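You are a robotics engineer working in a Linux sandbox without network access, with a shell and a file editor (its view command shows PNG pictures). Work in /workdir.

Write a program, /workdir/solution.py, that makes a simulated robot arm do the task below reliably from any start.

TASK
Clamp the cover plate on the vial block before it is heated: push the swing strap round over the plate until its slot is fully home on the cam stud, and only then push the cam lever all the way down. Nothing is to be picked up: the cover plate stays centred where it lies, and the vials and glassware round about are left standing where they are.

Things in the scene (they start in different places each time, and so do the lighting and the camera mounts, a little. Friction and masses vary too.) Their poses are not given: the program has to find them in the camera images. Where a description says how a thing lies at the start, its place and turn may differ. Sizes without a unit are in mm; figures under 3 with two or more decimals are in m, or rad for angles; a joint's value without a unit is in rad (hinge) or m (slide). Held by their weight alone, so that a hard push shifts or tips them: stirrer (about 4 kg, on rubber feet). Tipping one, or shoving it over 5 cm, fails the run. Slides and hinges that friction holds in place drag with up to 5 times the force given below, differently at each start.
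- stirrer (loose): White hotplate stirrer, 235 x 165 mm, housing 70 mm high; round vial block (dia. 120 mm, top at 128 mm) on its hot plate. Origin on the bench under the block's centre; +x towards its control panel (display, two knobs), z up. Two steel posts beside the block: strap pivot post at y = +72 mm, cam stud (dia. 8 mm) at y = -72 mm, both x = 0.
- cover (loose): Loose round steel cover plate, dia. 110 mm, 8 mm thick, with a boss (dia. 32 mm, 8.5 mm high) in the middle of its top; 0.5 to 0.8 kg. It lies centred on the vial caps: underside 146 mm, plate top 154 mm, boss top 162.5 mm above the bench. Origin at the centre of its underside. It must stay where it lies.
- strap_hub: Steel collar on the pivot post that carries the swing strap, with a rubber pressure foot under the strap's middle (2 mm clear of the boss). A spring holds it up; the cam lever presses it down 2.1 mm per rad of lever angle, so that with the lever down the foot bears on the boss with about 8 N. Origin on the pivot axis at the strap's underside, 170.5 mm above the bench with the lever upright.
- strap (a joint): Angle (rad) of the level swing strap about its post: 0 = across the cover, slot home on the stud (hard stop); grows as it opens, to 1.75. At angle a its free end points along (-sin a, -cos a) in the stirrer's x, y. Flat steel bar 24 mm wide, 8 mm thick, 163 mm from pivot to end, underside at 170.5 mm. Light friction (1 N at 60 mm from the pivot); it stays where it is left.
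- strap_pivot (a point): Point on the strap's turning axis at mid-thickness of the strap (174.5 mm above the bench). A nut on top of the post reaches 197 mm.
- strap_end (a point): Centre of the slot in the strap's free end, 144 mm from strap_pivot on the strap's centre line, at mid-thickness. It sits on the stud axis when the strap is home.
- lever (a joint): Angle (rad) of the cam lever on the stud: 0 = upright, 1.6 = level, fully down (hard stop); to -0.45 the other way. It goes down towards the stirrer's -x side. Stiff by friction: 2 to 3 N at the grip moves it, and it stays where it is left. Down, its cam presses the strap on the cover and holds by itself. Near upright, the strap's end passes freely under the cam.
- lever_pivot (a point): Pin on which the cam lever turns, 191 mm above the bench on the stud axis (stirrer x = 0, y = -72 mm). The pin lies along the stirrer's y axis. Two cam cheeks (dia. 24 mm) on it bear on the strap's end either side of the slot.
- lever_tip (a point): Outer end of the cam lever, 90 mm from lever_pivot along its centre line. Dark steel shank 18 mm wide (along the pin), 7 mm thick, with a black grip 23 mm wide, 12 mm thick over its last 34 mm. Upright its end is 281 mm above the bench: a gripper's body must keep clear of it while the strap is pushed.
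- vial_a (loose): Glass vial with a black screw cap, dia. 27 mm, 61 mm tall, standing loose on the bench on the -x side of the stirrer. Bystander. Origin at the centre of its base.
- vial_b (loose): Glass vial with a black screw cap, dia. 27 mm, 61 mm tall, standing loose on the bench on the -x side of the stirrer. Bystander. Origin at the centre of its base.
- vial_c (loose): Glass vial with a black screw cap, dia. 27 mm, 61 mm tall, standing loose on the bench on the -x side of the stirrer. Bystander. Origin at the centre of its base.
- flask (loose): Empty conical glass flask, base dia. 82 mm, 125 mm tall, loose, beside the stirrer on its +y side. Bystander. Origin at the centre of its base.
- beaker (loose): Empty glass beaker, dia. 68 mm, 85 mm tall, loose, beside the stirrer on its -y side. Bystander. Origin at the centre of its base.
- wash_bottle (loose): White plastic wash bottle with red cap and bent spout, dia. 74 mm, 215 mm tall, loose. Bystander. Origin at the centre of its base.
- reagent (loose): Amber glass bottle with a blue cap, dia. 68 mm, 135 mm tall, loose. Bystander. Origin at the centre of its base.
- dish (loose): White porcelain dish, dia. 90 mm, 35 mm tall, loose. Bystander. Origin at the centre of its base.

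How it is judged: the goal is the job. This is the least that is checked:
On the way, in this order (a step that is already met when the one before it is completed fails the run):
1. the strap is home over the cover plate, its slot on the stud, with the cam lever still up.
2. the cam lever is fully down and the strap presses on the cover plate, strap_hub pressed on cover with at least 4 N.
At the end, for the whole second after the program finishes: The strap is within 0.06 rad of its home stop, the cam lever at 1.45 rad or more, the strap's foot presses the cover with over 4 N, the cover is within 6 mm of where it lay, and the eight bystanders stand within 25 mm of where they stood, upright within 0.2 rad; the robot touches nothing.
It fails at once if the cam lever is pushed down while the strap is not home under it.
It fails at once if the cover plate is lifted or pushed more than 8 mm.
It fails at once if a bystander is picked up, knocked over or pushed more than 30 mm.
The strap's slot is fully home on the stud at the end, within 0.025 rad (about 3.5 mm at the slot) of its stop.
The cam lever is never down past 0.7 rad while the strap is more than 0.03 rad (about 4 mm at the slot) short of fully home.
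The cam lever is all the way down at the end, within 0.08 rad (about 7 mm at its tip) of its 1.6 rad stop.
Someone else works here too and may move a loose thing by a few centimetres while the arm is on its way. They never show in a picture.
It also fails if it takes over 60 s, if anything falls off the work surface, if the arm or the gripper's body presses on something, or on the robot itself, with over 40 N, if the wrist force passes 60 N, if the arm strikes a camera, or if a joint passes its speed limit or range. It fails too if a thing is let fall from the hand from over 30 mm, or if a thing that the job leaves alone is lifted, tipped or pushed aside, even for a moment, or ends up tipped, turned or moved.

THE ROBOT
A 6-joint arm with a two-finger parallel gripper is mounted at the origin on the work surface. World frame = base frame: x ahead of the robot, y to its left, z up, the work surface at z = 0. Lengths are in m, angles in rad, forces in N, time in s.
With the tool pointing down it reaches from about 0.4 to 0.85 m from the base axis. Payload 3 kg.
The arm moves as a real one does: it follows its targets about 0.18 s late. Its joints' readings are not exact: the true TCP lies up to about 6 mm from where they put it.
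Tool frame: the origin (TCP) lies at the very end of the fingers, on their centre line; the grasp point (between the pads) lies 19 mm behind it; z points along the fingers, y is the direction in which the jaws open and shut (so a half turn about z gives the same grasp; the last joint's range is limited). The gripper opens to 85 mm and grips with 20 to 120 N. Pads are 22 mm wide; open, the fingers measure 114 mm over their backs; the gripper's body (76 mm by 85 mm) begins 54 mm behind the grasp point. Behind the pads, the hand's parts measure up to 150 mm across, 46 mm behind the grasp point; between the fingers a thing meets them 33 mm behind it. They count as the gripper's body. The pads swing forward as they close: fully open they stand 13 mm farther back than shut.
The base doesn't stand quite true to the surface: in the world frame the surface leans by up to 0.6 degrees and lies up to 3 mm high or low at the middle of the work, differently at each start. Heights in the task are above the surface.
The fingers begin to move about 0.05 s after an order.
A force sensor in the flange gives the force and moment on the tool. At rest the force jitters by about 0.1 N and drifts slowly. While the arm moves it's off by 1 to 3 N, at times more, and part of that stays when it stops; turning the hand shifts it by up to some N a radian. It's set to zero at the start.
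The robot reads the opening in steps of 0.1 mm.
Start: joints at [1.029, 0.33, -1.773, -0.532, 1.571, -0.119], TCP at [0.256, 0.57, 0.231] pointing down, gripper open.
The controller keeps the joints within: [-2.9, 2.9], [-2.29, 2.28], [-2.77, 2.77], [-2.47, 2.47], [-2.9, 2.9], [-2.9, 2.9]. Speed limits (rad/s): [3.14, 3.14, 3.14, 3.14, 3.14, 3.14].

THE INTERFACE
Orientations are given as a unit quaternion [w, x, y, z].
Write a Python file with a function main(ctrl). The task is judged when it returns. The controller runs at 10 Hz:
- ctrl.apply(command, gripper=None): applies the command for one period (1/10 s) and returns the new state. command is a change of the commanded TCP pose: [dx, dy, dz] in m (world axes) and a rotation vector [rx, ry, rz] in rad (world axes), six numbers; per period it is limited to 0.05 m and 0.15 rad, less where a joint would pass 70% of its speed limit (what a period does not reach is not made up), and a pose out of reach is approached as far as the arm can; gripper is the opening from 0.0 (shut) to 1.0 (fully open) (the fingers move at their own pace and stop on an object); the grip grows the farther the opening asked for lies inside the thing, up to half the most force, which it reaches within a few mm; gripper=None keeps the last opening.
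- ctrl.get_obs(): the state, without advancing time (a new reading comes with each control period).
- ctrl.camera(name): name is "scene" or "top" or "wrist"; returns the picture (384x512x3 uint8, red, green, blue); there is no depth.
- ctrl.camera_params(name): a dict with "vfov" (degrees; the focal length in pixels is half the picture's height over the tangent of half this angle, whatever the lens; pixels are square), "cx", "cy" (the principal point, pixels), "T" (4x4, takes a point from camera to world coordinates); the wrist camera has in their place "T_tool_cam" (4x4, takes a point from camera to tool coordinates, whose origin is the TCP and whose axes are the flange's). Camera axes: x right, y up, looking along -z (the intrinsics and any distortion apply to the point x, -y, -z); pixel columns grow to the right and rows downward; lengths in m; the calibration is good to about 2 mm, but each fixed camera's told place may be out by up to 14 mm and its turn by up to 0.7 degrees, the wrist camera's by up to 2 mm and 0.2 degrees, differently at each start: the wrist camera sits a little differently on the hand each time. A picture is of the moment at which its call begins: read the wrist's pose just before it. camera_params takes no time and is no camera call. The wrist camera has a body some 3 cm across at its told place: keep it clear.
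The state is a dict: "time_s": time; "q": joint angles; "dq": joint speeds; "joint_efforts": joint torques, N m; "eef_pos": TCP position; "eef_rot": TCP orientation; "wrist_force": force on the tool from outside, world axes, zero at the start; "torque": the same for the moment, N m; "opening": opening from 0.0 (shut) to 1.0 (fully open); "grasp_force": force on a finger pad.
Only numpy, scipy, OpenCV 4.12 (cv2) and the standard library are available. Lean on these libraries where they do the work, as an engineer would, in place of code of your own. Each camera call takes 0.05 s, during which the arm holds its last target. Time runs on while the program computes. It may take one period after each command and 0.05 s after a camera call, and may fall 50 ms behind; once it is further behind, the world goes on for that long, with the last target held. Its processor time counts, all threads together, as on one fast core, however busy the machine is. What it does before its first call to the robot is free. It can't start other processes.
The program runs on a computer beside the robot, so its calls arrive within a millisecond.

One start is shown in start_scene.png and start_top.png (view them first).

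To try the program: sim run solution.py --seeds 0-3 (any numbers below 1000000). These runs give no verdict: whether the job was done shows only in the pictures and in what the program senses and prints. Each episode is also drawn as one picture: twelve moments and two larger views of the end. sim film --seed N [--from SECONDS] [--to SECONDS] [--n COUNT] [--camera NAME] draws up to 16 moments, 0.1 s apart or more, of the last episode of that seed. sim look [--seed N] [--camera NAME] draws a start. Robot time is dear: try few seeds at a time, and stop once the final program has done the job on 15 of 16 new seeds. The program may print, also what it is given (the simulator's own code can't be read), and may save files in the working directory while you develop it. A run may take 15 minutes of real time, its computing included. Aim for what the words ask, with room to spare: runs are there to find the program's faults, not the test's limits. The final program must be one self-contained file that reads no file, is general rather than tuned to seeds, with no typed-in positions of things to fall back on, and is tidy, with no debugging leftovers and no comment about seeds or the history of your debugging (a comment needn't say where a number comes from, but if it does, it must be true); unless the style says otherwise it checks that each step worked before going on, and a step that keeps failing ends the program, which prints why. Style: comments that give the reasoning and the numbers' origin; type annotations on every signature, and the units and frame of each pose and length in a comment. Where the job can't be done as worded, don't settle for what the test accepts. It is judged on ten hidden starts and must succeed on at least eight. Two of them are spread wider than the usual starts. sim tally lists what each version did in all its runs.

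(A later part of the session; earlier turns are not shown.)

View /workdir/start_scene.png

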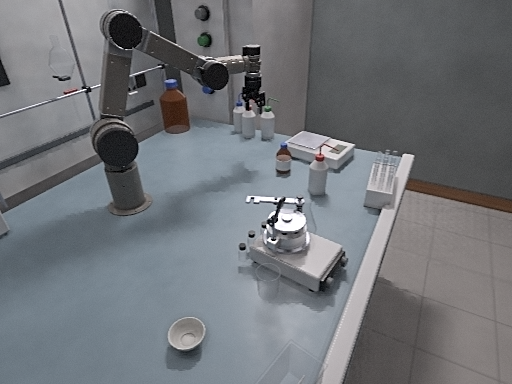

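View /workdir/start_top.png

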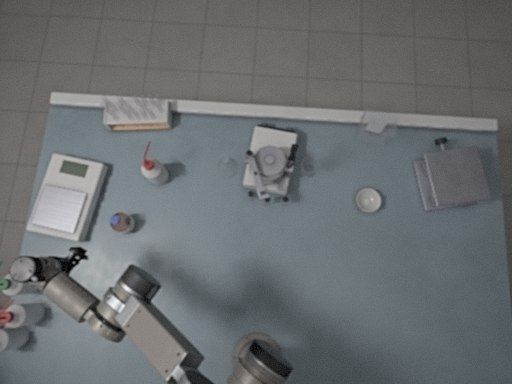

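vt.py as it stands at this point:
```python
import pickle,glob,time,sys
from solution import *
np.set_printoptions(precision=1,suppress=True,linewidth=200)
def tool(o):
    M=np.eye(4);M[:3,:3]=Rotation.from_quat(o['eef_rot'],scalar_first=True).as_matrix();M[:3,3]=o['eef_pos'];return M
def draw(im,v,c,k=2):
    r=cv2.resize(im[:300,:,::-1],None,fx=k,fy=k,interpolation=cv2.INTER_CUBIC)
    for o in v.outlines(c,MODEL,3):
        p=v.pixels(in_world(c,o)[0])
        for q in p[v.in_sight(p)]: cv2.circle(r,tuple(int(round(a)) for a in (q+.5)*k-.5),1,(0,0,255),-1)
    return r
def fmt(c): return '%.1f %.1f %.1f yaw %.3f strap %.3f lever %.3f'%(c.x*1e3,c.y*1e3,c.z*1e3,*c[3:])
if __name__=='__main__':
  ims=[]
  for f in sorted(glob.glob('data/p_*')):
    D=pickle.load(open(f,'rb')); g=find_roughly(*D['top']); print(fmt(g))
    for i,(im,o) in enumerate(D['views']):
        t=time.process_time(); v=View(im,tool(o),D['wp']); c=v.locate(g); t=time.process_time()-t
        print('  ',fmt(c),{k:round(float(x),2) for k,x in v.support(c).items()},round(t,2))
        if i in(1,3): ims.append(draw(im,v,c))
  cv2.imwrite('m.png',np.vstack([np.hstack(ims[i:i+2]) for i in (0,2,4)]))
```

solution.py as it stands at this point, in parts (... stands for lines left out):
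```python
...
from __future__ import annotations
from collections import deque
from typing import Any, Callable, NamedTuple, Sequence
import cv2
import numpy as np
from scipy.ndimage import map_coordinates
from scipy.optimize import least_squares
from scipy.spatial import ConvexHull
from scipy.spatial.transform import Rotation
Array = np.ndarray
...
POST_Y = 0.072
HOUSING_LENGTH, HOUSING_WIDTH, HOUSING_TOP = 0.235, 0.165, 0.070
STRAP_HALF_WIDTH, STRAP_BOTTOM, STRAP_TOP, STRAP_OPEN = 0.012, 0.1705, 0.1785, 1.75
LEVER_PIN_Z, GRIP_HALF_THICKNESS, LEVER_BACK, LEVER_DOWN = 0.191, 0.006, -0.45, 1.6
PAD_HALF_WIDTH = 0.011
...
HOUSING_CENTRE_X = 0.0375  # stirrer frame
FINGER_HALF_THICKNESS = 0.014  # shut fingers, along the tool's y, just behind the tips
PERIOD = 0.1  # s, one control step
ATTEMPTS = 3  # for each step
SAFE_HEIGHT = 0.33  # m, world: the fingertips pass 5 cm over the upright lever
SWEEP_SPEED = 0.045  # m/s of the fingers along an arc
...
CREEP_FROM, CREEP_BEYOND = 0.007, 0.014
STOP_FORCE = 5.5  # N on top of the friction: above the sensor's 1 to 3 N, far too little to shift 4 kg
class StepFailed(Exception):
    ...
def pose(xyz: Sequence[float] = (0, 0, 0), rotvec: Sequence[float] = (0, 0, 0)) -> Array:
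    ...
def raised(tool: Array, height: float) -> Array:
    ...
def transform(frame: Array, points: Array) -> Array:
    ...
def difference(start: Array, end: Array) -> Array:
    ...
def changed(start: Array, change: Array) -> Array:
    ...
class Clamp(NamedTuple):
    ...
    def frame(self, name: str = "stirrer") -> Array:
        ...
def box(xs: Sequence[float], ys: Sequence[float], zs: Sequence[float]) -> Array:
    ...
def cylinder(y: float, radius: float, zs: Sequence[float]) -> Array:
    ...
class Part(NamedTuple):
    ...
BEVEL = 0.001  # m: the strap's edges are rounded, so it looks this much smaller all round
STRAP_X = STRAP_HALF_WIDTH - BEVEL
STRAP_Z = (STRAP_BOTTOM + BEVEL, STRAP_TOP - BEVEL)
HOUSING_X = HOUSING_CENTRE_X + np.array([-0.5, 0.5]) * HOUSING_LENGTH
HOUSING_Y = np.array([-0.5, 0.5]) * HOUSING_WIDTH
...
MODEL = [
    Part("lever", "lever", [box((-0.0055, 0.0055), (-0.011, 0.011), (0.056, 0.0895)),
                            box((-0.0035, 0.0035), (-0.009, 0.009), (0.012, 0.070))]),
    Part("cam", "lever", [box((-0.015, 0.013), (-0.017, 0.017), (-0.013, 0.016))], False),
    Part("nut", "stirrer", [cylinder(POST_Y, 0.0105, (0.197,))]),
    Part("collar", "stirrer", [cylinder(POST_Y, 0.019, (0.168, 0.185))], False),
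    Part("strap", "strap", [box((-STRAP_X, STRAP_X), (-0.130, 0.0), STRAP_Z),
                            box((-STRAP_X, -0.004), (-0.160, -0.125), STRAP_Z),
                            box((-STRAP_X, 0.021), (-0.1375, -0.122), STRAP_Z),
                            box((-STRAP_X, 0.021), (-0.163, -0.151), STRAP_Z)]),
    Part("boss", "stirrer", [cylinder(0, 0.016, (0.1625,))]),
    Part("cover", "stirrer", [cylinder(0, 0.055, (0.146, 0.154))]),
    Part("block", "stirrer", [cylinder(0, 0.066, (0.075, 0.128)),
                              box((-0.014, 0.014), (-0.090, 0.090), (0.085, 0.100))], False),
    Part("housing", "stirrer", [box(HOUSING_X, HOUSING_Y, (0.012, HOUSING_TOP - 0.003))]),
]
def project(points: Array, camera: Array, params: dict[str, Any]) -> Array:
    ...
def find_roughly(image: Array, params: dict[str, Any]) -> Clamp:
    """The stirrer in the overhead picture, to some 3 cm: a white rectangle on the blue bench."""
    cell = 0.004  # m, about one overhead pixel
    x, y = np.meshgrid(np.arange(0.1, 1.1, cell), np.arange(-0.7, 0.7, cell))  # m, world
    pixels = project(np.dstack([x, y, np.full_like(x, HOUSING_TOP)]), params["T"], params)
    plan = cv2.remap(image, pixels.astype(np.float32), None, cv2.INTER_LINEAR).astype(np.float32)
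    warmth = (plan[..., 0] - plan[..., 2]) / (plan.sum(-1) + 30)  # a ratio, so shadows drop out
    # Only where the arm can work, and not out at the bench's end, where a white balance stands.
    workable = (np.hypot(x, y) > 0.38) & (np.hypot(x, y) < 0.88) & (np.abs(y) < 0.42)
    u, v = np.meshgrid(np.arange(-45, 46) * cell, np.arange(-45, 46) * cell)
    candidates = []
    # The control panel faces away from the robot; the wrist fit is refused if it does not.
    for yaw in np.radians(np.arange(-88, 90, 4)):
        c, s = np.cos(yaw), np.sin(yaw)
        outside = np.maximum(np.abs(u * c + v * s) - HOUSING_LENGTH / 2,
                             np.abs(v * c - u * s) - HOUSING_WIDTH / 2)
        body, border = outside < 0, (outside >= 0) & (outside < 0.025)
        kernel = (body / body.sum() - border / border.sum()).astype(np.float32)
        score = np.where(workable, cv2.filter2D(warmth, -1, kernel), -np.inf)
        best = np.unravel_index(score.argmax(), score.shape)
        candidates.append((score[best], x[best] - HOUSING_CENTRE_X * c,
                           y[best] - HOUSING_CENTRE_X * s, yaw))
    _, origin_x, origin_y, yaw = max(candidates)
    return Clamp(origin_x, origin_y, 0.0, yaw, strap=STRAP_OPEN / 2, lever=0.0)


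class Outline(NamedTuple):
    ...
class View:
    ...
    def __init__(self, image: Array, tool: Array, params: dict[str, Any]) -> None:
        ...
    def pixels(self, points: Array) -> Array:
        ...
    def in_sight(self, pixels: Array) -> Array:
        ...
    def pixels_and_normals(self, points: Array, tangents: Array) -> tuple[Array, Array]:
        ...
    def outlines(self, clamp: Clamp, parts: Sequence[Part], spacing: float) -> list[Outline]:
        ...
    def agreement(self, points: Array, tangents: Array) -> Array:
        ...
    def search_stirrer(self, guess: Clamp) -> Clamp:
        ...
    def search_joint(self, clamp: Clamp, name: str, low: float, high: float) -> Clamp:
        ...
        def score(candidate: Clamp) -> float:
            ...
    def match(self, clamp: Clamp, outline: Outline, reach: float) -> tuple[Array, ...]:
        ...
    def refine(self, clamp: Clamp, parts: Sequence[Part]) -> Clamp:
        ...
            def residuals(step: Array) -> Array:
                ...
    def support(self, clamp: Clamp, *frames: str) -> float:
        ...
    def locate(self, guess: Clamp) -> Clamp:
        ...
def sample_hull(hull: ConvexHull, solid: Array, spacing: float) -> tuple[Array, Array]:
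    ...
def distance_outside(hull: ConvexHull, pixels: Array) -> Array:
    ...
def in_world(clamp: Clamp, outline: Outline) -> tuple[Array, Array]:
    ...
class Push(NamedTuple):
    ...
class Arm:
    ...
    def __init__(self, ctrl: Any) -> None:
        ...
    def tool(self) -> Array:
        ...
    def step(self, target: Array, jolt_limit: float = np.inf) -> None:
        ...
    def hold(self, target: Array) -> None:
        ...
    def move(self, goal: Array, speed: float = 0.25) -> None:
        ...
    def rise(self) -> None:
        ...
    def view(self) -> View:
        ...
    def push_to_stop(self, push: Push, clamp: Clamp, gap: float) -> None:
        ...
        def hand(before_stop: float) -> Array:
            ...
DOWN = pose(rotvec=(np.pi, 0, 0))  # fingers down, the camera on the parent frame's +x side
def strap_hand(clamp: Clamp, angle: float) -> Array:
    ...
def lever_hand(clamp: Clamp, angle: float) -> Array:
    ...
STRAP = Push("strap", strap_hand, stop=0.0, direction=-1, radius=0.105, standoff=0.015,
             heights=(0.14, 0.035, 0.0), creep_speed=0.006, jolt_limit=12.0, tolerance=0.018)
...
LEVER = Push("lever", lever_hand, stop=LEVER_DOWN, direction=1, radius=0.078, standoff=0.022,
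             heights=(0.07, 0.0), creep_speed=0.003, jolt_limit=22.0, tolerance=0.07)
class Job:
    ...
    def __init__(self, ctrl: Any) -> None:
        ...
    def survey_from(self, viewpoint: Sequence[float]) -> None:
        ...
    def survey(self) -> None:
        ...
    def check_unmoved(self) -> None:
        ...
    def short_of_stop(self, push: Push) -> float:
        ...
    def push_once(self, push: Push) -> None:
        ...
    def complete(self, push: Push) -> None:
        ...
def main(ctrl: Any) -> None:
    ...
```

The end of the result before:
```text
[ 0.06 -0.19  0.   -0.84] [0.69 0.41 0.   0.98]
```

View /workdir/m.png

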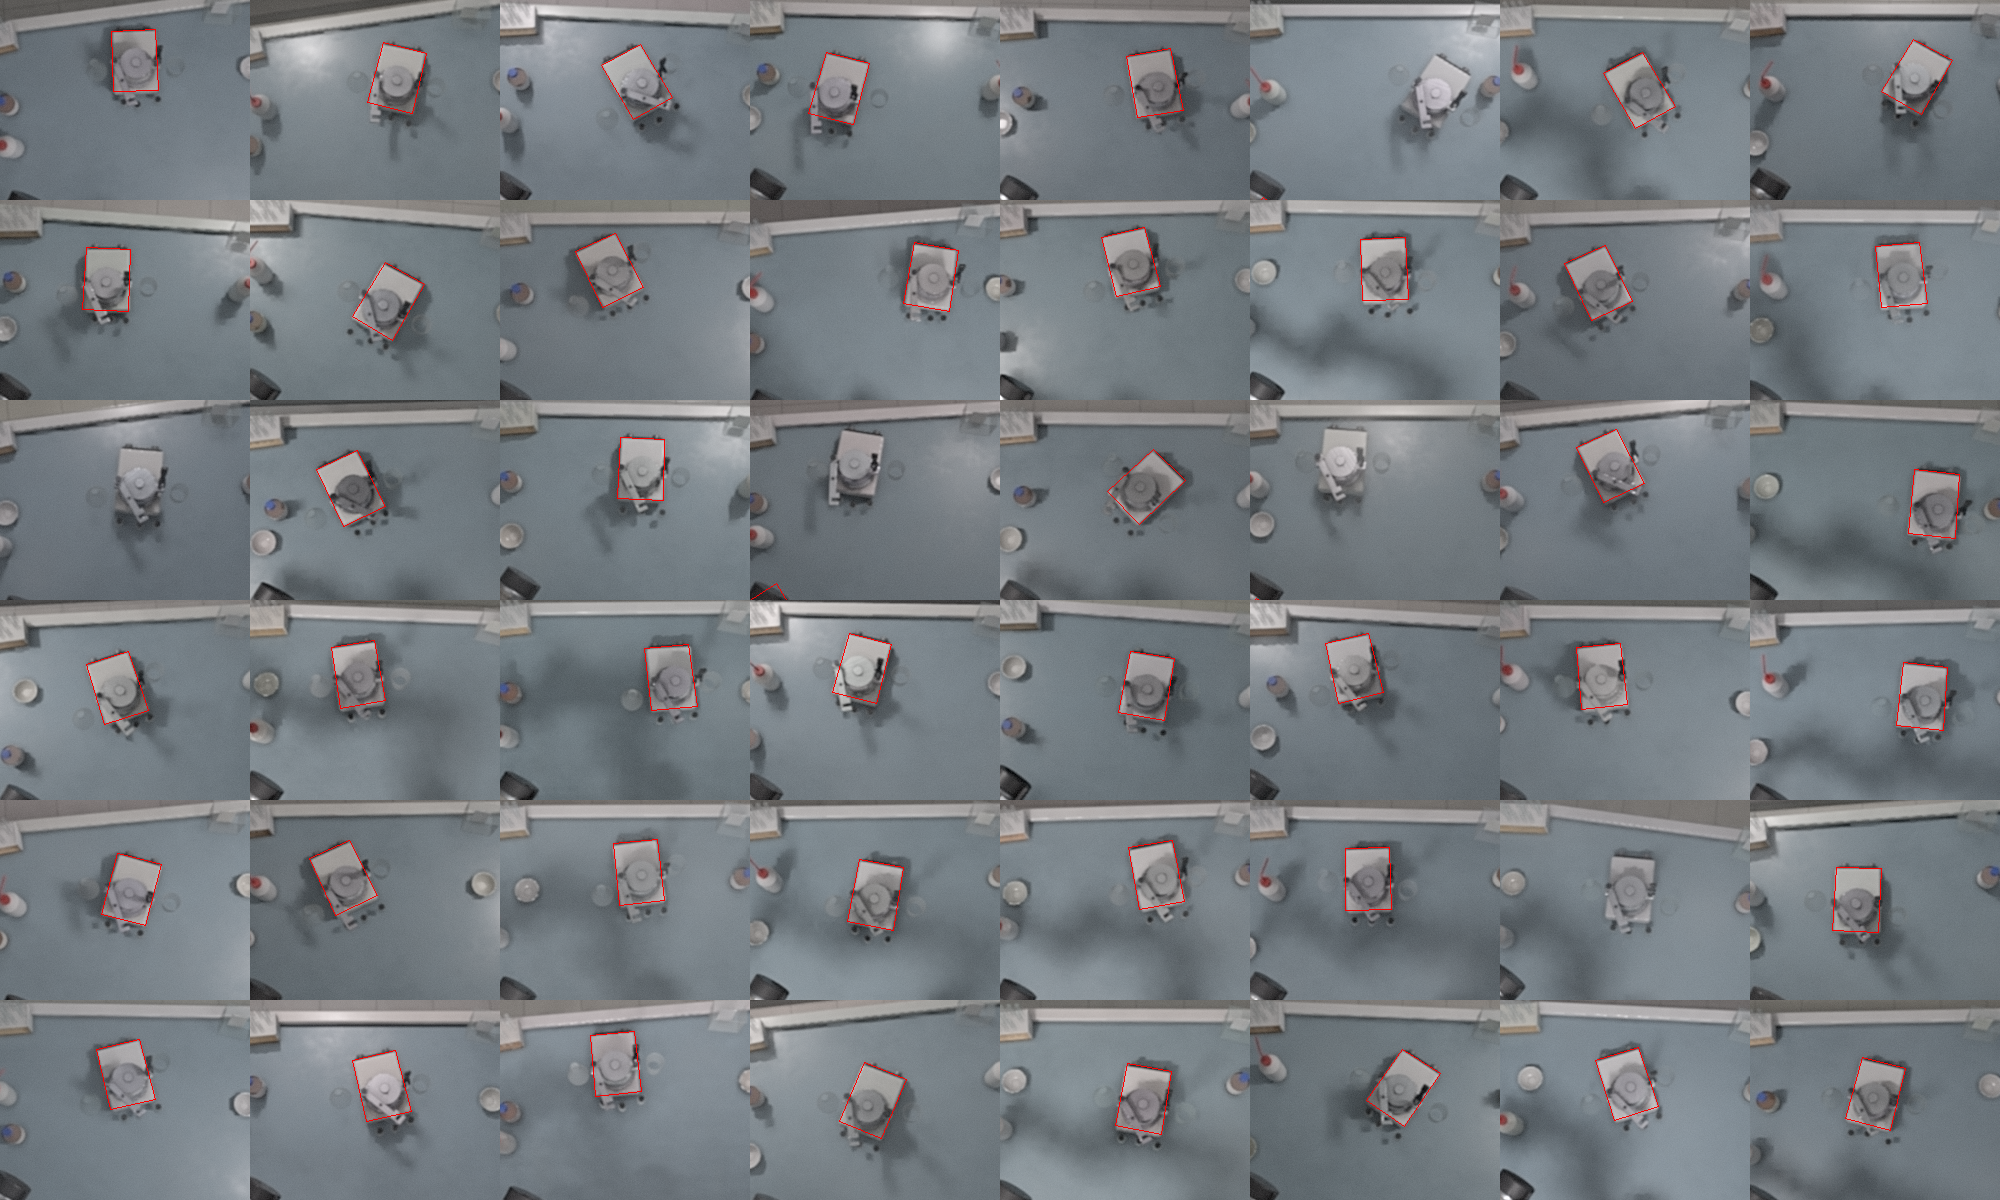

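```bash
cd /workdir; cat > vt6.py <<'E'
from vt import *
params=pickle.load(open('data/r_280834.pkl','rb'))['tp']
cell=.004
x, y = np.meshgrid(np.arange(0.1, 1.1, cell), np.arange(-0.7, 0.7, cell))
pixels = project(np.dstack([x, y, np.full_like(x, HOUSING_TOP)]), params["T"], params)
u, v = np.meshgrid(np.arange(-45, 46) * cell, np.arange(-45, 46) * cell)
R={}
for f in open('looks.txt').read().split():
    plan = cv2.remap(cv2.imread(f)[...,::-1].copy(), pixels.astype(np.float32), None, cv2.INTER_LINEAR).astype(np.float32)
    w=(plan[..., 0] - plan[..., 2]) / (plan.sum(-1) + 30); lr=np.log(plan[...,0]+10)
    ok=(x>.40)&(np.hypot(x,y)<.88)&(abs(y)<.42)
    for name,g in (('w',w),('lr',lr),('w+lr',w+.1*lr),('red',plan[...,0].copy())):
        S=[]
        for yaw in np.radians(np.arange(-88, 90, 4)):
            c, s = np.cos(yaw), np.sin(yaw)
            o = np.maximum(np.abs(u * c + v * s) - HOUSING_LENGTH / 2,np.abs(v * c - u * s) - HOUSING_WIDTH / 2)
            b,bo=o<0,(o>=0)&(o<.025)
            S.append(np.where(ok,cv2.filter2D(g,-1,(b/b.sum()-bo/bo.sum()).astype('f4')),-9))
        S=np.array(S);k,i,j=np.unravel_index(S.argmax(),S.shape);M=S.max(0)
        R.setdefault(name,[]).append((x[i,j],y[i,j],k*4-88,M[np.hypot(x-x[i,j],y-y[i,j])>.15].max()/M[i,j],M[i,j]))
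np.set_printoptions(precision=2)
for n,r in R.items(): r=np.array(r);print(n,r.min(0),r.max(0),'vs w+lr',abs(r-np.array(R['w+lr'])).max(0)[:3])
E
python3 vt6.py
```

```text
w [  0.56  -0.2  -48.     0.31   0.02] [ 0.73  0.15 28.    0.99  0.03] vs w+lr [0.01 0.01 4.  ]
lr [  0.55  -0.19 -84.     0.27   0.22] [ 0.82  0.3  28.    0.99  0.4 ] vs w+lr [ 0.16  0.36 68.  ]
w+lr [  0.55  -0.2  -48.     0.27   0.04] [ 0.73  0.15 28.    0.6   0.07] vs w+lr [0. 0. 0.]
red [  0.55  -0.22 -84.     0.3   28.71] [ 0.81  0.3  88.    0.94 48.15] vs w+lr [  0.16   0.37 104.  ]
```

```bash
cd /workdir; python3 - <<'E'
s=open('solution.py').read()
a=s.index("    warmth = (plan");b=s.index("    u, v = np.meshgrid")
s=s[:a]+'''    # White against blue is both redder and brighter. Each cue alone has rivals (the arm, the rail,
    # shadows); the factor 0.1 gives the two about the same weight.
    red, blue = plan[..., 0], plan[..., 2]
    whiteness = (red - blue) / (plan.sum(-1) + 30) + 0.1 * np.log(red + 10)
    # Only within reach in front of the robot: the parked arm and a white balance are off to the side.
    workable = (x > 0.40) & (np.hypot(x, y) < 0.88) & (np.abs(y) < 0.42)
'''+s[b:]
s=s.replace("cv2.filter2D(warmth","cv2.filter2D(whiteness")
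open('solution.py','w').write(s)
from vt import *
tp=pickle.load(open('data/r_280834.pkl','rb'))['tp']; ims=[]
for f in open('looks.txt').read().split():
    im=cv2.imread(f); c=find_roughly(im[...,::-1].copy(),tp)
    p=project(transform(c.frame(),box(HOUSING_X,HOUSING_Y,(.07,))),tp['T'],tp)[[0,1,3,2]]
    cv2.polylines(im,[p.round().astype('i4')],True,(0,0,255)); ims.append(im[100:250,180:360])
cv2.imwrite('m.png',np.vstack([np.hstack(ims[i:i+8]) for i in range(0,48,8)]))
E
cat solution.py; awk 'length>110' solution.py
```

View /workdir/m.png

```text
"""Clamp the cover plate: swing the strap home, then push the cam lever down.

The overhead camera finds the stirrer roughly. An outline model of the stirrer, strap and lever
is then fitted to wrist pictures, which places them relative to the hand and so cancels most of
the arm's own error. Both parts are pushed with the shut fingers along their arcs, the last
millimetres slowly until the hard stop is felt, and each result is checked in a new picture.

Units are m, rad, N and s. A pose is a 4x4 matrix. Frames:
  world    the robot's base frame
  stirrer  on the bench under the block's centre, +x to the control panel, z up
  strap    on the pivot axis at bench level; the strap runs along -y and closes towards +x
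  lever    on the lever's pin; the lever runs along +z and goes down towards -x
  tool     at the TCP, z along the fingers, y along the jaws, the wrist camera on the +x side
"""
from __future__ import annotations

from collections import deque
from typing import Any, Callable, NamedTuple, Sequence

import cv2
import numpy as np
from scipy.ndimage import map_coordinates
from scipy.optimize import least_squares
from scipy.spatial import ConvexHull
from scipy.spatial.transform import Rotation

Array = np.ndarray

# Sizes from the task description (m in the stirrer frame, rad).
POST_Y = 0.072
HOUSING_LENGTH, HOUSING_WIDTH, HOUSING_TOP = 0.235, 0.165, 0.070
STRAP_HALF_WIDTH, STRAP_BOTTOM, STRAP_TOP, STRAP_OPEN = 0.012, 0.1705, 0.1785, 1.75
LEVER_PIN_Z, GRIP_HALF_THICKNESS, LEVER_BACK, LEVER_DOWN = 0.191, 0.006, -0.45, 1.6
PAD_HALF_WIDTH = 0.011
# Measured in wrist pictures (m).
HOUSING_CENTRE_X = 0.0375  # stirrer frame
FINGER_HALF_THICKNESS = 0.014  # shut fingers, along the tool's y, just behind the tips

PERIOD = 0.1  # s, one control step
ATTEMPTS = 3  # for each step
SAFE_HEIGHT = 0.33  # m, world: the fingertips pass 5 cm over the upright lever
SWEEP_SPEED = 0.045  # m/s of the fingers along an arc
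# A stop is sought from 7 mm before to 14 mm beyond its expected place (m along the arc): the fit
# and the wrist camera's mounting are good to about 4 mm, and the fingers give way under load.
CREEP_FROM, CREEP_BEYOND = 0.007, 0.014
STOP_FORCE = 5.5  # N on top of the friction: above the sensor's 1 to 3 N, far too little to shift 4 kg


class StepFailed(Exception):
    """A step did not work; the message says why."""


# ------------------------------------------------------------------------------------ geometry

def pose(xyz: Sequence[float] = (0, 0, 0), rotvec: Sequence[float] = (0, 0, 0)) -> Array:
    """Pose from a position (m) and a rotation vector (rad), both in the parent frame."""
    matrix = np.eye(4)
    matrix[:3, :3] = cv2.Rodrigues(np.array(rotvec, float))[0]
    matrix[:3, 3] = xyz
    return matrix


def raised(tool: Array, height: float) -> Array:
    """A world pose shifted up by `height` (m)."""
    return pose((0, 0, height)) @ tool


def transform(frame: Array, points: Array) -> Array:
    """Points (..., 3; m) given in `frame`, expressed in that frame's parent."""
    return points @ frame[:3, :3].T + frame[:3, 3]


def difference(start: Array, end: Array) -> Array:
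    """Shift (m) and rotation vector (rad) from one world pose to another, in world axes."""
    turn = Rotation.from_matrix(end[:3, :3] @ start[:3, :3].T)
    return np.r_[end[:3, 3] - start[:3, 3], turn.as_rotvec()]


def changed(start: Array, change: Array) -> Array:
    """A world pose after a shift (m) and a rotation vector (rad) in world axes; see `difference`."""
    end = pose(rotvec=change[3:]) @ start
    end[:3, 3] = start[:3, 3] + change[:3]
    return end


class Clamp(NamedTuple):
    """The stirrer's origin (m) and yaw (rad) in the world frame, and its two joints (rad)."""

    x: float
    y: float
    z: float
    yaw: float
    strap: float
    lever: float

    def frame(self, name: str = "stirrer") -> Array:
        """World pose of the "stirrer", "strap" or "lever" frame."""
        stirrer = pose((self.x, self.y, self.z), (0, 0, self.yaw))
        if name == "strap":
            return stirrer @ pose((0, POST_Y, 0), (0, 0, -self.strap))
        if name == "lever":
            return stirrer @ pose((0, -POST_Y, LEVER_PIN_Z), (0, -self.lever, 0))
        return stirrer


def box(xs: Sequence[float], ys: Sequence[float], zs: Sequence[float]) -> Array:
    """Corners of a box from its limits (m, in the part's frame)."""
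    return np.array([(x, y, z) for x in xs for y in ys for z in zs])


def cylinder(y: float, radius: float, zs: Sequence[float]) -> Array:
    """Rim points of an upright cylinder at (0, y), or of a disc if one height is given (m)."""
    angles = np.linspace(0, 2 * np.pi, 32, endpoint=False)
    return np.array([(radius * np.cos(a), y + radius * np.sin(a), z) for a in angles for z in zs])


class Part(NamedTuple):
    """A union of convex solids (vertices in m, in `frame`). An untracked part only hides others."""

    name: str
    frame: str
    solids: list[Array]
    tracked: bool = True


BEVEL = 0.001  # m: the strap's edges are rounded, so it looks this much smaller all round
STRAP_X = STRAP_HALF_WIDTH - BEVEL
STRAP_Z = (STRAP_BOTTOM + BEVEL, STRAP_TOP - BEVEL)
HOUSING_X = HOUSING_CENTRE_X + np.array([-0.5, 0.5]) * HOUSING_LENGTH
HOUSING_Y = np.array([-0.5, 0.5]) * HOUSING_WIDTH
# Listed from the top down: seen from above, each part hides the later ones. Sizes that the task
# does not give (nut, collar, cam, the strap's head, hot plate, brackets) are read off wrist pictures.
MODEL = [
    Part("lever", "lever", [box((-0.0055, 0.0055), (-0.011, 0.011), (0.056, 0.0895)),
                            box((-0.0035, 0.0035), (-0.009, 0.009), (0.012, 0.070))]),
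    Part("cam", "lever", [box((-0.015, 0.013), (-0.017, 0.017), (-0.013, 0.016))], False),
    Part("nut", "stirrer", [cylinder(POST_Y, 0.0105, (0.197,))]),
    Part("collar", "stirrer", [cylinder(POST_Y, 0.019, (0.168, 0.185))], False),
    Part("strap", "strap", [box((-STRAP_X, STRAP_X), (-0.130, 0.0), STRAP_Z),
                            box((-STRAP_X, -0.004), (-0.160, -0.125), STRAP_Z),
                            box((-STRAP_X, 0.021), (-0.1375, -0.122), STRAP_Z),
                            box((-STRAP_X, 0.021), (-0.163, -0.151), STRAP_Z)]),
    Part("boss", "stirrer", [cylinder(0, 0.016, (0.1625,))]),
    Part("cover", "stirrer", [cylinder(0, 0.055, (0.146, 0.154))]),
    Part("block", "stirrer", [cylinder(0, 0.066, (0.075, 0.128)),
                              box((-0.014, 0.014), (-0.090, 0.090), (0.085, 0.100))], False),
    Part("housing", "stirrer", [box(HOUSING_X, HOUSING_Y, (0.012, HOUSING_TOP - 0.003))]),
]


# -------------------------------------------------------------------------------------- vision

def project(points: Array, camera: Array, params: dict[str, Any]) -> Array:
    """Pixels (column, row) of points (..., 3; m) given in the same frame as the camera's pose."""
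    local = (points - camera[:3, 3]) @ camera[:3, :3]
    focal = 192 / np.tan(np.radians(params["vfov"]) / 2)  # 192 is half the picture's height
    scale = focal / np.maximum(-local[..., 2], 1e-3)
    return np.stack([params["cx"] + scale * local[..., 0], params["cy"] - scale * local[..., 1]], -1)


def find_roughly(image: Array, params: dict[str, Any]) -> Clamp:
    """The stirrer in the overhead picture, to some 3 cm: a white rectangle on the blue bench."""
    cell = 0.004  # m, about one overhead pixel
    x, y = np.meshgrid(np.arange(0.1, 1.1, cell), np.arange(-0.7, 0.7, cell))  # m, world
    pixels = project(np.dstack([x, y, np.full_like(x, HOUSING_TOP)]), params["T"], params)
    plan = cv2.remap(image, pixels.astype(np.float32), None, cv2.INTER_LINEAR).astype(np.float32)
    # White against blue is both redder and brighter. Each cue alone has rivals (the arm, the rail,
    # shadows); the factor 0.1 gives the two about the same weight.
    red, blue = plan[..., 0], plan[..., 2]
    whiteness = (red - blue) / (plan.sum(-1) + 30) + 0.1 * np.log(red + 10)
    # Only within reach in front of the robot: the parked arm and a white balance are off to the side.
    workable = (x > 0.40) & (np.hypot(x, y) < 0.88) & (np.abs(y) < 0.42)
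    u, v = np.meshgrid(np.arange(-45, 46) * cell, np.arange(-45, 46) * cell)
    candidates = []
    # The control panel faces away from the robot; the wrist fit is refused if it does not.
    for yaw in np.radians(np.arange(-88, 90, 4)):
        c, s = np.cos(yaw), np.sin(yaw)
        outside = np.maximum(np.abs(u * c + v * s) - HOUSING_LENGTH / 2,
                             np.abs(v * c - u * s) - HOUSING_WIDTH / 2)
        body, border = outside < 0, (outside >= 0) & (outside < 0.025)
        kernel = (body / body.sum() - border / border.sum()).astype(np.float32)
        score = np.where(workable, cv2.filter2D(whiteness, -1, kernel), -np.inf)
        best = np.unravel_index(score.argmax(), score.shape)
        candidates.append((score[best], x[best] - HOUSING_CENTRE_X * c,
                           y[best] - HOUSING_CENTRE_X * s, yaw))
    _, origin_x, origin_y, yaw = max(candidates)
    return Clamp(origin_x, origin_y, 0.0, yaw, strap=STRAP_OPEN / 2, lever=0.0)


class Outline(NamedTuple):
    """Points on a part's visible outline (m) and unit tangents there, in the part's frame."""

    part: Part
    points: Array
    tangents: Array


class View:
    """A wrist picture taken at a known tool pose (world frame), and the model's fit to it."""

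    def __init__(self, image: Array, tool: Array, params: dict[str, Any]) -> None:
        self.params = params
        self.camera = tool @ params["T_tool_cam"]  # world frame
        self.fingertips = project(np.array([PAD_HALF_WIDTH, 0, 0]), params["T_tool_cam"], params)
        smooth = cv2.GaussianBlur(image.astype(np.float32), (0, 0), 0.8)
        gx, gy = (cv2.Sobel(smooth, -1, *order, scale=1 / 8) for order in ((1, 0), (0, 1)))
        # Colour structure tensor (xx, xy, yy). It ignores an edge's sign, which matters because
        # the steel is darker or brighter than its background depending on the light.
        self.tensor = np.dstack([(gx * gx).mean(-1), (gx * gy).mean(-1), (gy * gy).mean(-1)])
        # For searching, edges well above the noise (4 grey levels a pixel) count alike, and are
        # blurred over the search's step.
        xx, xy, yy = np.moveaxis(self.tensor, -1, 0)
        direction = np.dstack([xx - yy, 2 * xy]) / (xx + yy + 4.0 ** 2)[..., None]
        self.direction = cv2.GaussianBlur(direction, (0, 0), 1.8)

    def pixels(self, points: Array) -> Array:
        """Pixels of world points (m)."""
        return project(points, self.camera, self.params)

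    def in_sight(self, pixels: Array) -> Array:
        """Which pixels are in the picture and above the wedge that the shut gripper fills."""
        column, row = pixels[..., 0], pixels[..., 1]
        aside = np.maximum(np.abs(column - self.fingertips[0]) - 35, 0)
        wedge = self.fingertips[1] - 6 + 0.45 * aside
        return (column > 4) & (column < 507) & (row > 4) & (row < np.minimum(wedge, 379))

    def pixels_and_normals(self, points: Array, tangents: Array) -> tuple[Array, Array]:
        """Pixels of world outline points (m), and the outline's unit normals in the picture."""
        pixels = self.pixels(points)
        along = self.pixels(points + 1e-3 * tangents) - pixels
        along /= np.linalg.norm(along, axis=-1, keepdims=True) + 1e-9
        return pixels, along[..., ::-1] * (1, -1)

    def outlines(self, clamp: Clamp, parts: Sequence[Part], spacing: float) -> list[Outline]:
        """The unhidden silhouettes of the tracked parts, sampled every `spacing` pixels."""
        result, nearer = [], []
        for part in parts:
            frame = clamp.frame(part.frame)
            hulls = [ConvexHull(self.pixels(transform(frame, solid)), qhull_options="QJ")
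                     for solid in part.solids]
            if part.tracked:
                points, tangents = map(np.vstack, zip(*(
                    sample_hull(hull, solid, spacing) for hull, solid in zip(hulls, part.solids))))
                pixels = self.pixels(transform(frame, points))
                # Drop the seams inside the part, and whatever is within 2 pixels of a nearer part.
                keep = np.all([distance_outside(hull, pixels) > -0.3 for hull in hulls]
                              + [distance_outside(hull, pixels) > 2 for hull in nearer], axis=0)
                result.append(Outline(part, points[keep], tangents[keep]))
            nearer += hulls
        return result

    def agreement(self, points: Array, tangents: Array) -> Array:
        """Per world outline point (m): how well a picture edge runs along it; 0 out of sight."""
        pixels, normals = self.pixels_and_normals(points, tangents)
        index = np.clip(np.rint(pixels), 0, (511, 383)).astype(int)
        cos2, sin2 = np.moveaxis(self.direction[index[..., 1], index[..., 0]], -1, 0)
        nx, ny = normals[..., 0], normals[..., 1]
        return (cos2 * (nx * nx - ny * ny) + sin2 * 2 * nx * ny) * self.in_sight(pixels)

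    def search_stirrer(self, guess: Clamp) -> Clamp:
        """Best stirrer pose within 8 cm and 0.5 rad: the rough fix's error plus someone's nudge."""
        found = self.outlines(guess, [part for part in MODEL if part.frame == "stirrer"], 9)
        points = np.vstack([outline.points for outline in found])
        tangents = np.vstack([outline.tangents for outline in found])
        steps = np.arange(-0.08, 0.081, 0.004)
        shifts = box(steps, steps, (0,))  # m, world
        candidates = []
        for yaw in guess.yaw + np.arange(-0.5, 0.51, 0.05):
            frame = guess._replace(yaw=yaw).frame()
            score = self.agreement(transform(frame, points) + shifts[:, None],
                                   tangents @ frame[:3, :3].T).sum(-1)
            candidates.append((score.max(), *shifts[score.argmax(), :2], yaw))
        _, dx, dy, yaw = max(candidates)
        return guess._replace(x=guess.x + dx, y=guess.y + dy, yaw=yaw)

    def search_joint(self, clamp: Clamp, name: str, low: float, high: float) -> Clamp:
        """Best angle of the "strap" or the "lever" between two limits (rad)."""
        parts = [part for part in MODEL if part.name == name]

        def score(candidate: Clamp) -> float:
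            (outline,) = self.outlines(candidate, parts, 3)
            values = self.agreement(*in_world(candidate, outline))
            # Between a sum and a mean, so that neither long nor foreshortened outlines win.
            return values.sum() / np.sqrt(len(values))

        return max((clamp._replace(**{name: a}) for a in np.arange(low, high, 0.02)), key=score)

    def match(self, clamp: Clamp, outline: Outline, reach: float) -> tuple[Array, ...]:
        """Seek edges up to `reach` pixels across an outline.

        Returns, for the points in sight: the points (m, part frame), the edges' pixels, the
        normals, and a weight from 0 to 1 for each edge's contrast. An edge more than 18 degrees
< truncated lines 293-312 >
...  def refine(self, clamp: Clamp, parts: Sequence[Part]) -> Clamp:
        """Pull the model on to the nearest edges, in a narrowing band."""
        for reach in (6, 4, 3, 2):
            matches = [(outline.part.frame, *self.match(clamp, outline, reach))
                       for outline in self.outlines(clamp, parts, 3)]
            start = np.array(clamp)
            # A weak pull to the start (1 pixel per 1 cm or 0.1 rad) holds what is out of sight.
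            scale = np.array([0.01, 0.01, 0.01, 0.1, 0.1, 0.1])

            def residuals(step: Array) -> Array:
                trial = Clamp(*(start + step * scale))
                return np.concatenate([step] + [
                    weight * ((self.pixels(transform(trial.frame(frame), points)) - edges) * normals).sum(1)
                    for frame, points, edges, normals, weight in matches])

            step = least_squares(residuals, np.zeros(6), loss="soft_l1", f_scale=0.5, max_nfev=12).x
            clamp = Clamp(*(start + step * scale))
        return clamp

    def support(self, clamp: Clamp, *frames: str) -> float:
        """The share of the outline in sight, of the parts in these frames, that lies on an edge."""
        weights = np.concatenate([self.match(clamp, outline, 3)[-1]
                                  for outline in self.outlines(clamp, MODEL, 3)
                                  if outline.part.frame in frames])
        return np.sum(weights > 0.5) / max(len(weights), 15)  # a handful of points proves nothing

    def locate(self, guess: Clamp) -> Clamp:
        """Find the stirrer near a guess, then both joints over their whole ranges."""
        fixed = [part for part in MODEL if part.frame == "stirrer"]
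        clamp = self.refine(self.search_stirrer(guess), fixed)
        clamp = self.search_joint(clamp, "strap", -0.02, STRAP_OPEN + 0.05)
        clamp = self.search_joint(clamp, "lever", LEVER_BACK - 0.05, LEVER_DOWN + 0.05)
        return self.refine(clamp, MODEL)


def sample_hull(hull: ConvexHull, solid: Array, spacing: float) -> tuple[Array, Array]:
    """Points (m) and unit tangents on a solid, every `spacing` pixels round its projected hull."""
    loop = np.r_[hull.vertices, hull.vertices[0]]
    run = np.r_[0, np.cumsum(np.linalg.norm(np.diff(hull.points[loop], axis=0), axis=1))]
    stations = np.arange(spacing / 2, run[-1], spacing)
    points = np.column_stack([np.interp(stations, run, axis) for axis in solid[loop].T])
    tangents = np.diff(solid[loop], axis=0)[np.searchsorted(run, stations) - 1]
    return points, tangents / np.linalg.norm(tangents, axis=1, keepdims=True)


def distance_outside(hull: ConvexHull, pixels: Array) -> Array:
    """How far pixels lie outside a hull, in pixels; negative inside."""
    return (pixels @ hull.equations[:, :2].T + hull.equations[:, 2]).max(1)


def in_world(clamp: Clamp, outline: Outline) -> tuple[Array, Array]:
    """An outline's points (m) and tangents in the world frame."""
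    frame = clamp.frame(outline.part.frame)
    return transform(frame, outline.points), outline.tangents @ frame[:3, :3].T


# -------------------------------------------------------------------------------------- motion

class Push(NamedTuple):
    """How one of the two joints is pushed to its hard stop."""

    joint: str  # "strap" or "lever"
    hand: Callable[[Clamp, float], Array]  # world tool pose that touches the part at an angle
    stop: float  # rad, the hard stop
    direction: int  # the sign of the angle's change
    radius: float  # m, from the joint's axis to the fingers
    standoff: float  # m along the arc: how far short of the part the fingers come down
    heights: tuple[float, ...]  # m above that point: where to halt and look on the way down
    creep_speed: float  # m/s, into the stop
    jolt_limit: float  # N: the joint's greatest friction plus the sensor's error, with a margin
    tolerance: float  # rad from the stop that the check in the picture accepts


class Arm:
    """Smooth and force-guarded moves of the tool, with the gripper shut throughout."""

    def __init__(self, ctrl: Any) -> None:
        self.ctrl = ctrl
        self.state = ctrl.get_obs()
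        self.target = self.tool()  # the commanded tool pose, world frame
        # The last 0.4 s of targets and wrist forces (N, world axes). The sensor's zero shifts as
        # the hand turns, so only changes of the force are used.
        self.recent: deque[tuple[Array, Array]] = deque(maxlen=5)

    def tool(self) -> Array:
        """The measured tool pose in the world frame."""
        turn = Rotation.from_quat(self.state["eef_rot"], scalar_first=True)
        return pose(self.state["eef_pos"], turn.as_rotvec())

    def step(self, target: Array, jolt_limit: float = np.inf) -> None:
        """Command a world tool pose for one period; back off if the force jumps past a limit (N)."""
        change = difference(self.target, target)
        # The controller would silently drop what exceeds 0.05 m or 0.15 rad.
        change /= max(1.0, np.linalg.norm(change[:3]) / 0.05, np.linalg.norm(change[3:]) / 0.15)
        self.state = self.ctrl.apply(change, gripper=0.0)
        self.target = changed(self.target, change)
        self.recent.append((self.target, np.array(self.state["wrist_force"])))
        earlier_target, earlier_force = self.recent[0]
        jolt = np.linalg.norm(self.recent[-1][1] - earlier_force)
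        if jolt > jolt_limit:
            self.hold(earlier_target)
            raise StepFailed(f"the hand met an unexpected force of {jolt:.0f} N")

    def hold(self, target: Array) -> None:
        """Rest at a nearby world tool pose for twice the arm's lag of 0.18 s."""
        for _ in range(4):
            self.step(target)
        self.recent.clear()  # a load let go of here must not count as a jolt later

    def move(self, goal: Array, speed: float = 0.25) -> None:
        """Go straight to a world tool pose through free space, at a mean speed (m/s).

        Eased, 0.25 m/s and 0.9 rad/s peak at 0.04 m and 0.14 rad a period, just inside the
        controller's limits. The jolt limit of 12 N is four times the sensor's usual error in motion.
        """
        start = self.target
        change = difference(start, goal)
        duration = max(np.linalg.norm(change[:3]) / speed, np.linalg.norm(change[3:]) / 0.9, 0.4)
        phases = np.linspace(0, np.pi, int(np.ceil(duration / PERIOD)) + 1)[1:]
        for fraction in (1 - np.cos(phases)) / 2:
            self.step(changed(start, fraction * change), jolt_limit=12.0)

    def rise(self) -> None:
        """Go straight up to the safe height, unless already above it."""
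        if self.target[2, 3] < SAFE_HEIGHT:
            self.move(raised(self.target, SAFE_HEIGHT - self.target[2, 3]), speed=0.2)

    def view(self) -> View:
        """Come to rest, check that the target was reached, and take a wrist picture."""
        self.hold(self.target)
        tool = self.tool()
        error = np.linalg.norm(tool[:3, 3] - self.target[:3, 3])
        if error > 0.006:  # at rest the arm is otherwise within about 2 mm of its target
            self.target = tool
            raise StepFailed(f"the arm stopped {error * 1000:.0f} mm from its target")
        return View(self.ctrl.camera("wrist"), tool, self.ctrl.camera_params("wrist"))

    def push_to_stop(self, push: Push, clamp: Clamp, gap: float) -> None:
        """Follow a joint's arc from `gap` (m) before its stop until the stop is felt, then let go."""

        def hand(before_stop: float) -> Array:
            return push.hand(clamp, push.stop - push.direction * before_stop / push.radius)

        # Slow down without halting, so that the force at the end of this part is the joint's
        # sliding friction, whatever that is today.
        speed = 0.0  # m/s; it grows by 0.1 m/s each second and shrinks with the distance left
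        while gap > CREEP_FROM:
            speed = min(speed + 0.1 * PERIOD, SWEEP_SPEED, push.creep_speed + 3 * (gap - CREEP_FROM))
            gap -= speed * PERIOD
            self.step(hand(gap), push.jolt_limit)
        friction = np.median([force for _, force in self.recent], axis=0)
        heading = difference(hand(0.001), hand(0.0))[:3] / 0.001
        felt = False
        while gap > -CREEP_BEYOND and not felt:
            gap -= push.creep_speed * PERIOD
            self.step(hand(gap), push.jolt_limit)
            felt = (friction - self.recent[-1][1]) @ heading > STOP_FORCE
        # Back off and up: the hand sags by some 5 mm for a moment when the joints reverse.
        self.hold(raised(hand(gap + 0.012), 0.008))
        if not felt:
            raise StepFailed(f"the {push.joint}'s hard stop was not felt")


# ------------------------------------------------------------------------------------- the job

DOWN = pose(rotvec=(np.pi, 0, 0))  # fingers down, the camera on the parent frame's +x side


def strap_hand(clamp: Clamp, angle: float) -> Array:
    """World tool pose with the fingers' back against the strap, were that at `angle` (rad).

    The hand turns with the strap and leans 25 degrees towards its pivot, which keeps the gripper's
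    body 2 cm from the upright lever. The tips' lowest corner is then midway between the cover's top
    and the strap's top, 12 mm from each.
    """
    tips = pose((-STRAP_HALF_WIDTH - FINGER_HALF_THICKNESS, -STRAP.radius, STRAP_BOTTOM), (0, 0, np.pi / 2))
    lean = pose(rotvec=(0, -np.radians(25), 0))
    return clamp._replace(strap=angle).frame("strap") @ tips @ DOWN @ lean


def lever_hand(clamp: Clamp, angle: float) -> Array:
    """World tool pose with the fingertips' edge on the grip, were the lever at `angle` (rad).

    The hand stays upright: the same edge pushes sideways at first and downwards at the end.
    """
    contact = clamp._replace(lever=angle).frame("lever") @ pose((GRIP_HALF_THICKNESS, 0, LEVER.radius))
    return pose(contact[:3, 3], (0, 0, clamp.yaw)) @ pose((PAD_HALF_WIDTH, 0, 0)) @ DOWN


# At 105 mm the fingers end up between the boss and the cam. The fingers give about 1 mm per 2 N
# sideways, so the strap's stop is met softly. Friction there is at most 5 x 1 N x 60 / 105 = 3 N.
STRAP = Push("strap", strap_hand, stop=0.0, direction=-1, radius=0.105, standoff=0.015,
             heights=(0.14, 0.035, 0.0), creep_speed=0.006, jolt_limit=12.0, tolerance=0.018)
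# 78 mm is on the grip, 12 mm from its end. Lengthwise the fingers are about five times as stiff,
# hence the slower creep. Friction is at most 5 x 3 N.
LEVER = Push("lever", lever_hand, stop=LEVER_DOWN, direction=1, radius=0.078, standoff=0.022,
             heights=(0.07, 0.0), creep_speed=0.003, jolt_limit=22.0, tolerance=0.07)


class Job:
    """The two pushes, each measured before and checked after."""

    def __init__(self, ctrl: Any) -> None:
        self.arm = Arm(ctrl)
        self.clamp = find_roughly(ctrl.camera("top"), ctrl.camera_params("top"))  # the best estimate

    def survey_from(self, viewpoint: Sequence[float]) -> None:
        """Measure the stirrer and both joints with the TCP at `viewpoint` (m, stirrer frame)."""
        self.arm.rise()
        self.arm.move(self.clamp.frame() @ pose(viewpoint) @ DOWN)
        view = self.arm.view()
        found = view.locate(self.clamp._replace(z=0.0))
        # A true fit finds about 85 % of the stirrer's and the strap's outline, and 65 % of the
        # lever's, whose shank lies over the equally dark cam.
        for name, least in (("stirrer", 0.6), ("strap", 0.5), ("lever", 0.3)):
            share = view.support(found, name)
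            if share < least:
                raise StepFailed(f"only {share:.0%} of the {name}'s outline was found")
            self.clamp = found  # with the stirrer found, a new attempt is at least better aimed

    def survey(self) -> None:
        """Measure from above, with the camera (68 mm ahead of the TCP) over the cover."""
        for attempt in range(ATTEMPTS):
            try:
                # Each new attempt is higher and farther back: a wider view, and other reflections.
                self.survey_from((-0.06 - 0.02 * attempt, 0, 0.36 + 0.03 * attempt))
                return
            except StepFailed as failure:
                print(f"survey: {failure}")
        raise StepFailed(f"the stirrer could not be measured in {ATTEMPTS} attempts")

    def check_unmoved(self) -> None:
        """Make sure that nobody has moved the stirrer since the survey."""
        view = self.arm.view()
        seen = view.refine(self.clamp, MODEL)
        shift = np.hypot(seen.x - self.clamp.x, seen.y - self.clamp.y)
        # Unmoved, the fit agrees to about 3 mm and finds over 80 % of the outline. A model that is
        # 1.5 cm or more out finds under 65 %.
        if shift > 0.007 or view.support(seen, "stirrer", "strap") < 0.72:
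            raise StepFailed("the stirrer is no longer where it was")

    def short_of_stop(self, push: Push) -> float:
        """How far (rad) a joint was from its stop at the last survey."""
        return push.direction * (push.stop - getattr(self.clamp, push.joint))

    def push_once(self, push: Push) -> None:
        """Come down behind the part, looking on the way, and push it to its stop."""
        if push is LEVER and self.short_of_stop(STRAP) > STRAP.tolerance:
            raise StepFailed("the strap is not home, so the lever must stay up")
        gap = max(self.short_of_stop(push), 0) * push.radius + push.standoff  # m along the arc
        start = push.hand(self.clamp, push.stop - push.direction * gap / push.radius)
        for height in push.heights:
            # The nearer to the parts, the slower, so that the force guard can act in time.
            self.arm.move(raised(start, height), speed=min(0.05 + 2.5 * height, 0.25))
            self.check_unmoved()
        self.arm.push_to_stop(push, self.clamp, gap)

    def complete(self, push: Push) -> None:
        """Push until the stop has been both felt and seen."""
        for _ in range(ATTEMPTS):
            problem = None
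            try:
                self.push_once(push)
            except StepFailed as failure:
                problem = str(failure)
            self.survey()
            short = self.short_of_stop(push)
            if problem is None and short <= push.tolerance:
                print(f"{push.joint}: stop felt, and seen at {getattr(self.clamp, push.joint):.3f} rad")
                return
            print(f"{push.joint}: {problem or f'still {short:.3f} rad short of its stop'}")
        raise StepFailed(f"the {push.joint} did not reach its stop in {ATTEMPTS} attempts")


def main(ctrl: Any) -> None:
    """Do the job, or print why not. The last survey leaves the hand clear above the stirrer."""
    job = Job(ctrl)
    try:
        job.survey()
        job.complete(STRAP)
        job.complete(LEVER)
    except StepFailed as failure:
        print(f"Stopped: {failure}")
    else:
        print("The cover is clamped.")
```

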